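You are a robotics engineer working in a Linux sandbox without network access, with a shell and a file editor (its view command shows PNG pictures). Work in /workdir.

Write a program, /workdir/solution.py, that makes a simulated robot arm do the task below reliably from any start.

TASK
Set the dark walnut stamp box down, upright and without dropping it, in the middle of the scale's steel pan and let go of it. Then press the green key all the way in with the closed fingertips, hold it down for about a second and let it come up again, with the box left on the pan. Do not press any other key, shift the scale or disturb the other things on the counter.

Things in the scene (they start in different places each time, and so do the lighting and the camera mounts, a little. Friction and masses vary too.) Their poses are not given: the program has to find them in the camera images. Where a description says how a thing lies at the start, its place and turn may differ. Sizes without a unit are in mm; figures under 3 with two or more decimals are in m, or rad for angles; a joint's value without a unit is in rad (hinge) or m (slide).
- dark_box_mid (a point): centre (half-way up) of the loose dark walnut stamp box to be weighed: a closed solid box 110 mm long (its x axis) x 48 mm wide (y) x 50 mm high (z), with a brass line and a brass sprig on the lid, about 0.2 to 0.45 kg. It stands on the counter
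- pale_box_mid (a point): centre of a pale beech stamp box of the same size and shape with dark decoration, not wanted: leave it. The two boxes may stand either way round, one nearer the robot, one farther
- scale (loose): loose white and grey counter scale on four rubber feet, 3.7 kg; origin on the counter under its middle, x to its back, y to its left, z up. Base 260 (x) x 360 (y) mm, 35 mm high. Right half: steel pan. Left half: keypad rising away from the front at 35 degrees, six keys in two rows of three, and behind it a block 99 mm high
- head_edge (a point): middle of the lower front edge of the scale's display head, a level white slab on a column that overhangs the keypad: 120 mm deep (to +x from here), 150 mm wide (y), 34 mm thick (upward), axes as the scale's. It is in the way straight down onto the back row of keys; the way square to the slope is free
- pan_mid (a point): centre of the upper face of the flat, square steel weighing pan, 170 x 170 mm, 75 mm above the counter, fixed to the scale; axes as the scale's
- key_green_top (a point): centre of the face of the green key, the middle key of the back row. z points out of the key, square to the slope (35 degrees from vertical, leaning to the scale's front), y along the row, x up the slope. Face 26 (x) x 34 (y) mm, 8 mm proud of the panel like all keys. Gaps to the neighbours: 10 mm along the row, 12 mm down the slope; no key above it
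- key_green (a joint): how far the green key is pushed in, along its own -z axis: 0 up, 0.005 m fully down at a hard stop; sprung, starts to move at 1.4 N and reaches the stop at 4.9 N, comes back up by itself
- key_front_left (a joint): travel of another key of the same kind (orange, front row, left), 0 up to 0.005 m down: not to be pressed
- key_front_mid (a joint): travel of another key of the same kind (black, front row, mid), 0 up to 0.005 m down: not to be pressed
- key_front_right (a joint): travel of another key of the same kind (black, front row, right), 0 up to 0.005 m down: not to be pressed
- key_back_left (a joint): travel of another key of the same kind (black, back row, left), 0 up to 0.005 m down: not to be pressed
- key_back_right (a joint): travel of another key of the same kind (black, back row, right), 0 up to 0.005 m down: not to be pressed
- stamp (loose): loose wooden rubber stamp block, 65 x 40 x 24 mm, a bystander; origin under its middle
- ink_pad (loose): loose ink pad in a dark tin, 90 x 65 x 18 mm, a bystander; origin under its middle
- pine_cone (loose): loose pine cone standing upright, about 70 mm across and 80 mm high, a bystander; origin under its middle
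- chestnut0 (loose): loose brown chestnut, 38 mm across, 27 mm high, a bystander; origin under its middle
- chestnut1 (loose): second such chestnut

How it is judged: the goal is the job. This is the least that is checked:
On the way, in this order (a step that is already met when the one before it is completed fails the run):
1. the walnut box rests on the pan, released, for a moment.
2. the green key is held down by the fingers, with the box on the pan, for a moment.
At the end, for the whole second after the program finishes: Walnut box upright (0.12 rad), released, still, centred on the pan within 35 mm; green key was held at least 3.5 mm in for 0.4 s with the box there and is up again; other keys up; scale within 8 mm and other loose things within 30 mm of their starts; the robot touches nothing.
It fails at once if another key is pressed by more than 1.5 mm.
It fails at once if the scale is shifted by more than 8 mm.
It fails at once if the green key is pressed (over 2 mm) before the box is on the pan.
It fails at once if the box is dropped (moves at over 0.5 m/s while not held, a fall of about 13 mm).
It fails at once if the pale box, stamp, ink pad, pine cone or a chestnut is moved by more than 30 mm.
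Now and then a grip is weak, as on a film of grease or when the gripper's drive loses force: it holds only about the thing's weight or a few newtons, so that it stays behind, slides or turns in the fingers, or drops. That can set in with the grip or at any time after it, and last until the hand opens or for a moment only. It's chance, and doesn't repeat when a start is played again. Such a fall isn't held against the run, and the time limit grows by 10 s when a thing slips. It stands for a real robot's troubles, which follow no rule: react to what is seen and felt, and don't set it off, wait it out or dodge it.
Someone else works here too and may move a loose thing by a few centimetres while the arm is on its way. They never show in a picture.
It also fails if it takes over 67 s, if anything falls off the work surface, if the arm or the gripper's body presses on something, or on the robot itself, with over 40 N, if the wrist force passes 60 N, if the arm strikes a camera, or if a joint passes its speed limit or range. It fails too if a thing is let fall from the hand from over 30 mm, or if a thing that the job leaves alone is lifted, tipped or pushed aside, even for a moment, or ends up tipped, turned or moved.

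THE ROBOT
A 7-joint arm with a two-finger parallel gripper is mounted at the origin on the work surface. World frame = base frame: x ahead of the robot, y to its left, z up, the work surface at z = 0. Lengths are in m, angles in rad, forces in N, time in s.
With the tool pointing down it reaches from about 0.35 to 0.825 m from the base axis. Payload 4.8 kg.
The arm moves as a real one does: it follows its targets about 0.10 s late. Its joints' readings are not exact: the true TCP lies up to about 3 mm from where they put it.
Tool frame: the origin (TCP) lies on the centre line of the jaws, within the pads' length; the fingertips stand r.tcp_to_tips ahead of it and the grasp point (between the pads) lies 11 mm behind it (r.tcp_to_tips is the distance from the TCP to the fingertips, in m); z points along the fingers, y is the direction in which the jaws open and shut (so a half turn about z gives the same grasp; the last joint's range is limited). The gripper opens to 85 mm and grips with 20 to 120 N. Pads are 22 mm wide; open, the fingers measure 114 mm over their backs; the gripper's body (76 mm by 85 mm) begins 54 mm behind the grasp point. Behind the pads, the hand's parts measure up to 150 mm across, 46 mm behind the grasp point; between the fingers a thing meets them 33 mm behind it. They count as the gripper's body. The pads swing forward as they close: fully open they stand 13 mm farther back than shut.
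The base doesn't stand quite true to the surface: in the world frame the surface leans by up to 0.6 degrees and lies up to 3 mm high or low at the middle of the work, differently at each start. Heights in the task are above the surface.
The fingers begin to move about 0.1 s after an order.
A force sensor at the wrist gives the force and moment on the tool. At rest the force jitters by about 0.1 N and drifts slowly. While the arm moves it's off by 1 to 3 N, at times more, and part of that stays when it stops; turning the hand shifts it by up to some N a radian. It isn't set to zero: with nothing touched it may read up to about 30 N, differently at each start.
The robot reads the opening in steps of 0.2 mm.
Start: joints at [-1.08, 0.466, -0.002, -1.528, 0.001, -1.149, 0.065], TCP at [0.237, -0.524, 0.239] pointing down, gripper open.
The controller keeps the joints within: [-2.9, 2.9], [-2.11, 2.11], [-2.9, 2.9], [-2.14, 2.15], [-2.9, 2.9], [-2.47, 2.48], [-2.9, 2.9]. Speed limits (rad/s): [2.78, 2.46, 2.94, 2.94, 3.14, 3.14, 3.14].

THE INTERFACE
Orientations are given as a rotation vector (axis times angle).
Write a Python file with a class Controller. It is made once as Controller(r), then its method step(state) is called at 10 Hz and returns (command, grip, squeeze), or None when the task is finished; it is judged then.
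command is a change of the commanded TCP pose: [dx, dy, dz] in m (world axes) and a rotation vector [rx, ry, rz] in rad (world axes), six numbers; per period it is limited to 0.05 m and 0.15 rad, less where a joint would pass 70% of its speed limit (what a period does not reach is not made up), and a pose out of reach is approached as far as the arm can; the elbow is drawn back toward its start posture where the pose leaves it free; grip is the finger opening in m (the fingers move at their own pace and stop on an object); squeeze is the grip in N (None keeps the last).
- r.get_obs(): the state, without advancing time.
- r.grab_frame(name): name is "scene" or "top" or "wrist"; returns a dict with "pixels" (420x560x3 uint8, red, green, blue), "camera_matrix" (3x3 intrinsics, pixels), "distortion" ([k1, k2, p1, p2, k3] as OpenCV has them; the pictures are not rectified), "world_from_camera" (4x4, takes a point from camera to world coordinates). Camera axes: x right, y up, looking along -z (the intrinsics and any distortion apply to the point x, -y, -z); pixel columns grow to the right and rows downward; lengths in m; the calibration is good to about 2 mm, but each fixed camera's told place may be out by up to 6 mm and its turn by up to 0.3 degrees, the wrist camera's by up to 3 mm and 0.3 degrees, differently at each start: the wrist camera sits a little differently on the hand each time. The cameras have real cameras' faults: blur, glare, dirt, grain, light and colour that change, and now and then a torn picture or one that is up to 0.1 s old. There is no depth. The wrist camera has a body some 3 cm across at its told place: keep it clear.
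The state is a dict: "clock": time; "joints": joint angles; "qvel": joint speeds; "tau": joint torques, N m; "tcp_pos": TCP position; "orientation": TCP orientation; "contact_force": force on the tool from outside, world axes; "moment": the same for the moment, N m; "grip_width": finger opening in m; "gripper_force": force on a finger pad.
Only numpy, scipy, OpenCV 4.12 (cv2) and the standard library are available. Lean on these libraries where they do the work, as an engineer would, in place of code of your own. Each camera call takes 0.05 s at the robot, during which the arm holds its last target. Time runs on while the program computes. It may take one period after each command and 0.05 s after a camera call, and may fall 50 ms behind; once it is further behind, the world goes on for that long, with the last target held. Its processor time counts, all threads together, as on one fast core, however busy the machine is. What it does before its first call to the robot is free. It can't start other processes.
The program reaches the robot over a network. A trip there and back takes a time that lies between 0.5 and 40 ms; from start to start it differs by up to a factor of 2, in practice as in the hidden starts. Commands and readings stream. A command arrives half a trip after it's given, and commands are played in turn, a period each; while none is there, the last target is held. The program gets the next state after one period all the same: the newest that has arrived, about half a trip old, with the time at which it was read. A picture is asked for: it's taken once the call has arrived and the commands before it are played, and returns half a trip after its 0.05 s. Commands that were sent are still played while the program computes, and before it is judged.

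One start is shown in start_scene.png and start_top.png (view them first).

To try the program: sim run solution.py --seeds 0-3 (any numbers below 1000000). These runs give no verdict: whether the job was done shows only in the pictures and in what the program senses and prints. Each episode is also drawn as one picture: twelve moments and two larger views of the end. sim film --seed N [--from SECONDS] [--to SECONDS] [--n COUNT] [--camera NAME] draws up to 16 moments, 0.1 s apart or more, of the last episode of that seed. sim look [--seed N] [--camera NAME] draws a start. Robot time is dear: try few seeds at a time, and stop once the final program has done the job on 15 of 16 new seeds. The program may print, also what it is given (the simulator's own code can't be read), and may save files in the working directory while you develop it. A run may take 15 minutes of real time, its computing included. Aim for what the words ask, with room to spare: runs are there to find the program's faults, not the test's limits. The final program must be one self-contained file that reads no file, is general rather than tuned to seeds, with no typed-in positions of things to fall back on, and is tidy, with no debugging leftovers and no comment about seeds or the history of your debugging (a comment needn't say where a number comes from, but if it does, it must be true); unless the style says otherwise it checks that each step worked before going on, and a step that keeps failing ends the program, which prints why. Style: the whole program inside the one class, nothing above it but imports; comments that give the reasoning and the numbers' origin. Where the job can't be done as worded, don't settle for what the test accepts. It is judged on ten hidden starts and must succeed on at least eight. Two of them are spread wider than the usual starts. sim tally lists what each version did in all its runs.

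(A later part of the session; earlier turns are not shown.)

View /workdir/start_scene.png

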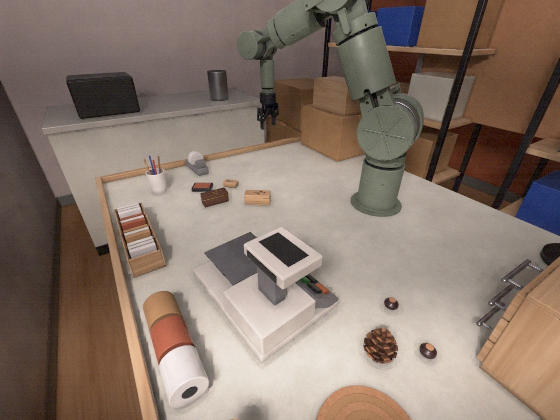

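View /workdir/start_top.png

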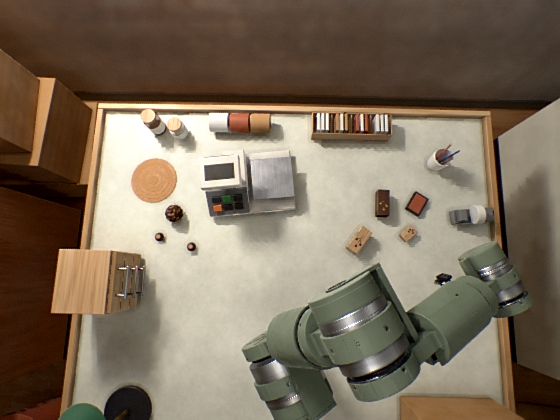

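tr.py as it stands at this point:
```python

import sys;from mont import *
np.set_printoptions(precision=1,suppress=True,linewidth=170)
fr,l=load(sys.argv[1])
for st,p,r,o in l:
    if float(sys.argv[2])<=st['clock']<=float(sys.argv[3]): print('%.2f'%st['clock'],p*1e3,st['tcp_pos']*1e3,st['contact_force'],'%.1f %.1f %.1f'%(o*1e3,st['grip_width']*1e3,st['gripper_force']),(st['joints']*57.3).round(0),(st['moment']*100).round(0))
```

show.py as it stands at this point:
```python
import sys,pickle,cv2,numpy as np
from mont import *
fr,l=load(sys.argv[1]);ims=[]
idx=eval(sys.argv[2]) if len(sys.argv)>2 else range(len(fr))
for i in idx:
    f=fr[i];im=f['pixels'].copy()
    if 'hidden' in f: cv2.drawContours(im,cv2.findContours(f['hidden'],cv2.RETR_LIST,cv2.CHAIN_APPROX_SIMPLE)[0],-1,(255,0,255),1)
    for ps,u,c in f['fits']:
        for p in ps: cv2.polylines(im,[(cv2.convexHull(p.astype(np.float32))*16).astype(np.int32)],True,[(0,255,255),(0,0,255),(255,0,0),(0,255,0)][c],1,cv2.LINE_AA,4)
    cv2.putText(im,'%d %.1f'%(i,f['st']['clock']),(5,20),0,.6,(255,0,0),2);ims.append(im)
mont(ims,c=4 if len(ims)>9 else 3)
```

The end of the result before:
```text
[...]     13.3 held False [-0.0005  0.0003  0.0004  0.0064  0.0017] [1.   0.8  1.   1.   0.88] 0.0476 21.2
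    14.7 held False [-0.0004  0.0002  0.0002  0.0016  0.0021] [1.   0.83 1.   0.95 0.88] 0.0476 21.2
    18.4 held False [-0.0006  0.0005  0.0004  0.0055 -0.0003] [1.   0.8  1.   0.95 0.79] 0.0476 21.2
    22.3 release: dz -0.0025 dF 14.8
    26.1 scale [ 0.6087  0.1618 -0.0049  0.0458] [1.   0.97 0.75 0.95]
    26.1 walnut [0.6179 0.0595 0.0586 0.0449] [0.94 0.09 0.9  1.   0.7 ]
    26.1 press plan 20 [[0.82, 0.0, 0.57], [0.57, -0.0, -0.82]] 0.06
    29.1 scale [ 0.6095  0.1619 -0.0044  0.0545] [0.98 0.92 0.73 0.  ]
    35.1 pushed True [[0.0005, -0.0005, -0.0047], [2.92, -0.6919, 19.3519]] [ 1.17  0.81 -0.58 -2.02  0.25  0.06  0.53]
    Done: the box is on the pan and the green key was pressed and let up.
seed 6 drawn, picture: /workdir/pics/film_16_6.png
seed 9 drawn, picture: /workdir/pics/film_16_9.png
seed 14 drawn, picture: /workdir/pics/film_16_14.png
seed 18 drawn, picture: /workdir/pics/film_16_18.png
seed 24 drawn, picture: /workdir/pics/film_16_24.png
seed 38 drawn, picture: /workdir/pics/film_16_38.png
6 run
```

```bash
cd /workdir; python3 tr.py 214762073 12.6 15.0; echo; python3 tr.py 214762162 26.8 43 | awk 'NR%4==0'; python3 show.py 214791604
```

View /workdir/m.png

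View /workdir/pics/film_16_6.png

```text
12.69 [ 387.  -235.4   27.3] [ 387.2 -233.4   28. ] [-2.6 -5.9  0.3] 52.0 68.0 0.0 [ -17.   37.  -12. -113.   14.  -32.  -29.] [ 0.  1. 18.]
12.79 [ 387.  -235.4   27.3] [ 387.2 -233.2   27.9] [-2.4 -6.1  0.2] 52.0 68.0 0.0 [ -17.   37.  -12. -113.   14.  -32.  -29.] [ 0.  1. 17.]
12.89 [ 387.  -235.4   27.3] [ 387.1 -233.1   27.7] [-2.4 -6.2  0.2] 0.0 56.2 0.0 [ -17.   37.  -12. -113.   14.  -32.  -29.] [ 0.  1. 18.]
12.99 [ 387.  -235.4   27.3] [ 387.1 -233.    27.6] [-2.4 -6.3  0.4] 0.0 51.9 0.0 [ -17.   37.  -12. -113.   14.  -32.  -29.] [ 0.  0. 18.]
13.09 [ 387.  -235.4   27.3] [ 387.2 -233.    27.6] [-2.8 -4.9 19.5] 0.0 47.9 20.6 [ -17.   37.  -12. -113.   14.  -32.  -29.] [33. 11. 23.]
13.19 [ 387.  -235.4   27.3] [ 387.2 -233.    27.6] [-4.5 -3.1 30.1] 0.0 47.9 21.8 [ -17.   37.  -12. -113.   14.  -32.  -29.] [64. 45. 28.]
13.29 [ 387.  -235.4   27.7] [ 387.2 -233.    27.6] [-6.8 -1.5 40. ] 0.0 47.9 23.0 [ -17.   37.  -12. -113.   14.  -32.  -29.] [86. 84. 43.]
13.39 [ 387.  -235.4   29.8] [ 387.2 -233.    27.6] [-6.9 -1.8 46.4] 0.0 47.9 23.7 [ -17.   37.  -12. -113.   14.  -32.  -29.] [77. 87. 45.]
13.49 [ 387.  -235.4   33.3] [ 387.2 -233.    27.6] [-7.  -2.7 42.8] 0.0 47.9 23.5 [ -17.   37.  -12. -113.   14.  -32.  -29.] [74. 87. 45.]
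13.59 [ 387.5 -233.1   27.9] [ 387.5 -233.1   27.9] [-2.1 -6.2 -3.5] 0.0 47.6 21.4 [ -18.   37.  -12. -113.   14.  -32.  -28.] [-1.  2. 18.]
13.69 [ 387.5 -233.1   27.9] [ 387.5 -233.5   29.7] [-1.9 -6.7 -3.1] 0.0 47.6 21.4 [ -18.   37.  -12. -113.   13.  -32.  -28.] [-7. -4. 18.]
13.79 [ 387.5 -233.1   27.9] [ 386.1 -232.2   29.5] [-2.7 -6.2 -3.8] 0.0 47.6 21.4 [ -18.   37.  -12. -113.   13.  -32.  -28.] [-0.  6. 18.]
13.89 [ 387.2 -234.2   27.6] [ 385.8 -231.2   28.7] [-2.4 -6.  -3.7] 0.0 47.6 21.4 [ -17.   37.  -12. -113.   13.  -31.  -28.] [ 0.  3. 17.]
13.99 [ 387.  -235.4   27.3] [ 386.2 -231.2   28.7] [-2.2 -6.2 -3.6] 0.0 47.6 21.4 [ -17.   37.  -11. -113.   13.  -31.  -28.] [-1.  2. 16.]
14.09 [ 387.  -235.4   27.3] [ 386.4 -231.    28.6] [-2.4 -6.6 -3.4] 0.0 47.6 21.4 [ -18.   37.  -11. -113.   13.  -31.  -28.] [-0.  1. 18.]
14.19 [ 387.  -235.4   26.9] [ 386.5 -231.1   28.5] [-2.3 -6.6 -3.6] 0.0 47.6 21.4 [ -18.   37.  -11. -113.   13.  -31.  -28.] [-0.  3. 18.]
14.29 [ 387.  -235.4   26.5] [ 386.5 -231.2   28.5] [-2.2 -6.2 -3.6] 0.0 47.6 21.4 [ -18.   37.  -11. -113.   13.  -31.  -28.] [ 1.  2. 18.]
14.39 [ 387.  -235.4   26.1] [ 386.2 -231.6   28.3] [-2.6 -6.  -3.5] 0.0 47.6 21.4 [ -18.   37.  -11. -113.   13.  -31.  -28.] [ 3.  6. 17.]
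14.49 [ 387.  -235.4   27.6] [ 386.2 -232.3   27.6] [-2.9  1.  29.4] 0.0 47.6 25.2 [ -18.   37.  -11. -113.   13.  -31.  -28.] [183.   4.  19.]
14.59 [ 387.  -235.4   27.6] [ 386.1 -232.4   27.3] [ 1.7  4.  53.3] 60.0 47.6 28.4 [ -18.   37.  -11. -113.   13.  -31.  -28.] [220. -75.   5.]
14.69 [ 387.  -235.4   27.6] [ 386.1 -232.5   27.4] [ 2.5  2.8 47.2] 60.0 47.6 27.6 [ -18.   37.  -11. -113.   13.  -31.  -28.] [214. -97.  10.]
14.79 [ 387.  -235.4   27.6] [ 385.7 -232.8   27.3] [-2.  -6.2  0.5] 60.0 59.0 0.0 [ -18.   37.  -11. -113.   13.  -31.  -28.] [-2. -2. 18.]
14.89 [ 387.  -235.4   27.6] [ 385.6 -232.9   27.3] [-2.3 -6.2  0.3] 60.0 60.0 0.0 [ -18.   37.  -11. -113.   13.  -31.  -28.] [-0.  0. 17.]
14.99 [ 387.  -235.4   28.7] [ 385.8 -232.8   27.1] [-2.3 -6.2  0.2] 60.0 60.0 0.0 [ -18.   37.  -11. -113.   13.  -31.  -28.] [-1.  1. 18.]

27.35 [368.  167.9 349.8] [367.3 166.9 348.4] [-6.   4.4  0.2] 0.0 59.7 0.0 [  39.  -12.   -4. -120.   -9.  -54.   22.] [  9.  43. -19.]
27.75 [368.1 168.7 348.7] [366.7 167.3 348.4] [-6.3  4.7  0. ] 0.0 0.2 0.0 [  40.  -12.   -4. -120.   -9.  -53.   23.] [ 10.  44. -19.]
28.15 [368.3 170.6 346.2] [368.6 169.5 348.3] [-6.1  5.   0.5] 0.0 0.0 0.0 [  41.  -12.   -5. -120.   -9.  -53.   27.] [ 10.  45. -19.]
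28.55 [368.6 173.7 342.1] [371.8 172.8 348.1] [-6.   5.4  0. ] 0.0 0.0 0.0 [  41.  -12.   -5. -120.   -9.  -52.   34.] [ 11.  45. -19.]
28.95 [369.  178.  336.4] [374.2 175.5 344.9] [-5.9  6.4  0. ] 0.0 0.0 0.0 [  41.  -11.   -5. -120.   -9.  -51.   45.] [ 14.  45. -19.]
29.35 [369.5 183.4 329.4] [374.6 181.7 338.7] [-4.6  6.6  0.3] 0.0 0.0 0.0 [  41.  -11.   -5. -121.   -9.  -49.   59.] [ 16.  44. -18.]
29.75 [370.1 189.4 321.4] [373.5 188.9 330.4] [-3.4  6.1  1.3] 0.0 0.0 0.0 [  45.  -10.   -8. -122.   -9.  -47.   77.] [ 16.  42. -16.]
30.15 [370.7 195.8 313. ] [374.  195.3 322. ] [-3.1  6.3  1.2] 0.0 0.0 0.0 [  53.   -9.  -14. -122.  -12.  -45.   99.] [ 16.  39. -12.]
30.55 [371.3 202.1 304.8] [374.5 201.9 313.5] [-1.9  5.4  2.2] 0.0 0.0 0.0 [  64.   -7.  -21. -122.  -15.  -43.  121.] [16. 36. -9.]
30.95 [371.9 207.8 297.2] [374.9 208.2 305.4] [-1.1  4.6  2.3] 0.0 0.0 0.0 [  74.   -5.  -29. -122.  -17.  -40.  143.] [14. 33. -6.]
31.35 [372.4 212.7 290.8] [375.3 213.9 298.3] [-1.   5.   1.9] 0.0 0.0 0.0 [  82.   -3.  -35. -122.  -19.  -39.  162.] [12. 31. -4.]
31.75 [372.7 216.5 285.9] [389.6 214.9 292.6] [-0.7  3.9  2.3] 0.0 0.0 0.0 [  65.   -2.  -23. -122.  -15.  -38.  166.] [10. 28. -0.]
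32.15 [373.  219.  282.6] [404.2 209.8 291. ] [0.1 3.9 2.2] 0.0 0.0 0.0 [  50.   -3.  -13. -122.  -10.  -38.  166.] [ 7. 26. -0.]
32.55 [373.1 220.3 280.9] [411.3 206.5 289.8] [-0.1  3.2  2.2] 0.0 0.0 0.0 [  42.   -3.   -7. -122.   -6.  -38.  166.] [ 6. 24.  1.]
32.95 [373.1 220.7 280.4] [411.9 203.5 289.2] [0.2 3.5 2.1] 0.0 0.0 0.0 [  38.   -4.   -5. -123.   -5.  -38.  166.] [ 4. 23.  1.]
33.35 [373.  220.7 278.4] [412.4 203.7 289. ] [0.  3.2 2. ] 0.0 0.0 0.0 [  37.   -4.   -4. -123.   -4.  -38.  166.] [ 4. 25.  2.]
33.75 [371.6 220.2 246.8] [414.1 202.  281.6] [0.7 3.4 2.1] 0.0 0.0 0.0 [  42.   -2.  -10. -123.   -4.  -35.  166.] [ 3. 23.  1.]
34.15 [369.2 219.4 192.1] [410.4 202.5 231.3] [0.1 3.1 2. ] 0.0 0.0 0.0 [  59.    7.  -27. -123.    3.  -27.  161.] [ 3. 23.  0.]
34.55 [367.8 219.  160.5] [407.3 201.6 179.7] [0.3 3.7 1.6] 0.0 0.0 0.0 [  63.   17.  -34. -123.   21.  -21.  145.] [ 2. 24.  1.]
34.95 [367.7 218.9 158.6] [407.1 202.3 167.5] [-0.2  3.2  2. ] 0.0 0.0 0.0 [  63.   19.  -34. -123.   26.  -20.  139.] [ 2. 25.  2.]
35.35 [367.7 218.9 158.6] [407.6 201.4 167.5] [-0.1  3.2  1.9] 0.0 0.0 0.0 [  63.   19.  -34. -123.   27.  -19.  139.] [ 3. 24.  1.]
35.75 [407.2 201.5 167.4] [407.7 201.3 167.5] [-0.1  3.2  1.9] 0.0 0.0 0.0 [  63.   19.  -34. -123.   27.  -19.  139.] [ 3. 25.  1.]
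36.15 [383.5 212.  162.1] [401.3 202.5 167. ] [-0.   2.8  2.3] 0.0 0.0 0.0 [  68.   21.  -39. -123.   30.  -19.  139.] [ 2. 23. -0.]
36.55 [367.7 218.9 158.6] [373.2 215.1 158.6] [-0.3  2.9  2. ] 0.0 0.0 0.0 [  86.   30.  -52. -123.   43.  -18.  137.] [ 8. 29.  3.]
36.95 [367.7 218.9 158.6] [368.4 218.6 158.5] [0.  3.3 2.1] 0.0 0.0 0.0 [  88.   31.  -53. -123.   44.  -19.  136.] [ 7. 26.  1.]
37.41 [370.  219.7 154.2] [367.9 219.2 158.7] [0.1 2.8 2.3] 0.0 0.0 0.0 [  88.   31.  -53. -123.   45.  -19.  136.] [ 5. 26.  1.]
37.81 [379.6 222.7 135.9] [373.2 221.5 146.5] [0.2 2.7 2.4] 0.0 0.0 0.0 [  84.   31.  -49. -123.   46.  -17.  134.] [ 7. 26.  1.]
38.21 [391.5 226.5 113.4] [385.3 224.2 123.2] [-0.2  3.3  1.9] 0.0 0.0 0.0 [  77.   32.  -43. -123.   48.  -14.  130.] [ 7. 26.  2.]
38.61 [397.4 228.3 102. ] [395.1 227.2 104.9] [0.2 2.9 2.2] 0.0 0.0 0.0 [  71.   32.  -37. -123.   50.  -11.  127.] [ 8. 26.  2.]
39.01 [397.8 228.5 101.4] [397.4 228.2 100.8] [-0.1  3.   2.4] 0.0 0.0 0.0 [  69.   32.  -36. -123.   50.  -11.  126.] [ 7. 27.  2.]
39.41 [398.8 228.8  99.9] [397.6 228.6 100.4] [-0.2  3.   2.2] 0.0 0.0 0.0 [  69.   32.  -36. -123.   50.  -10.  126.] [ 8. 26.  2.]
39.81 [400.1 229.2  97.9] [398.6 228.1  97.8] [-0.2  2.8  2.2] 0.0 0.0 0.0 [  68.   32.  -35. -123.   51.  -10.  126.] [ 7. 27.  2.]
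40.21 [401.4 229.6  96. ] [399.7 228.4  95.9] [-0.1  2.9  2.5] 0.0 0.0 0.0 [  68.   32.  -34. -123.   51.  -10.  125.] [ 8. 27.  3.]
40.61 [402.7 230.   94. ] [400.7 228.5  93.7] [-0.2  3.8  4.4] 0.0 -0.0 0.9 [  67.   32.  -34. -123.   51.  -10.  125.] [25. 13.  9.]
41.01 [403.7 230.3  92.5] [401.6 228.6  91.8] [-0.2  4.2  6.1] 0.0 -0.0 1.6 [  67.   32.  -33. -123.   51.   -9.  125.] [38. -1. 12.]
41.41 [404.3 230.5  91.6] [402.3 228.6  90.5] [-0.1  4.5  7.5] 0.0 -0.0 2.0 [  66.   32.  -33. -123.   51.   -9.  125.] [ 48. -17.  15.]
41.81 [404.8 230.7  90.8] [402.7 228.7  89.6] [0.1 5.2 8.4] 0.0 -0.0 2.4 [  66.   33.  -33. -123.   51.   -9.  124.] [ 61. -27.  20.]
42.21 [404.9 230.7  90.7] [403.  228.8  89.3] [-3.3  5.4 16.1] 0.0 -0.0 6.4 [  66.   33.  -32. -123.   51.   -9.  124.] [ 85. -36.  30.]
42.61 [404.9 230.7  90.7] [403.  228.8  89.3] [-3.3  5.2 16.2] 0.0 -0.0 6.4 [  66.   33.  -32. -123.   51.   -9.  124.] [ 84. -35.  30.]
```

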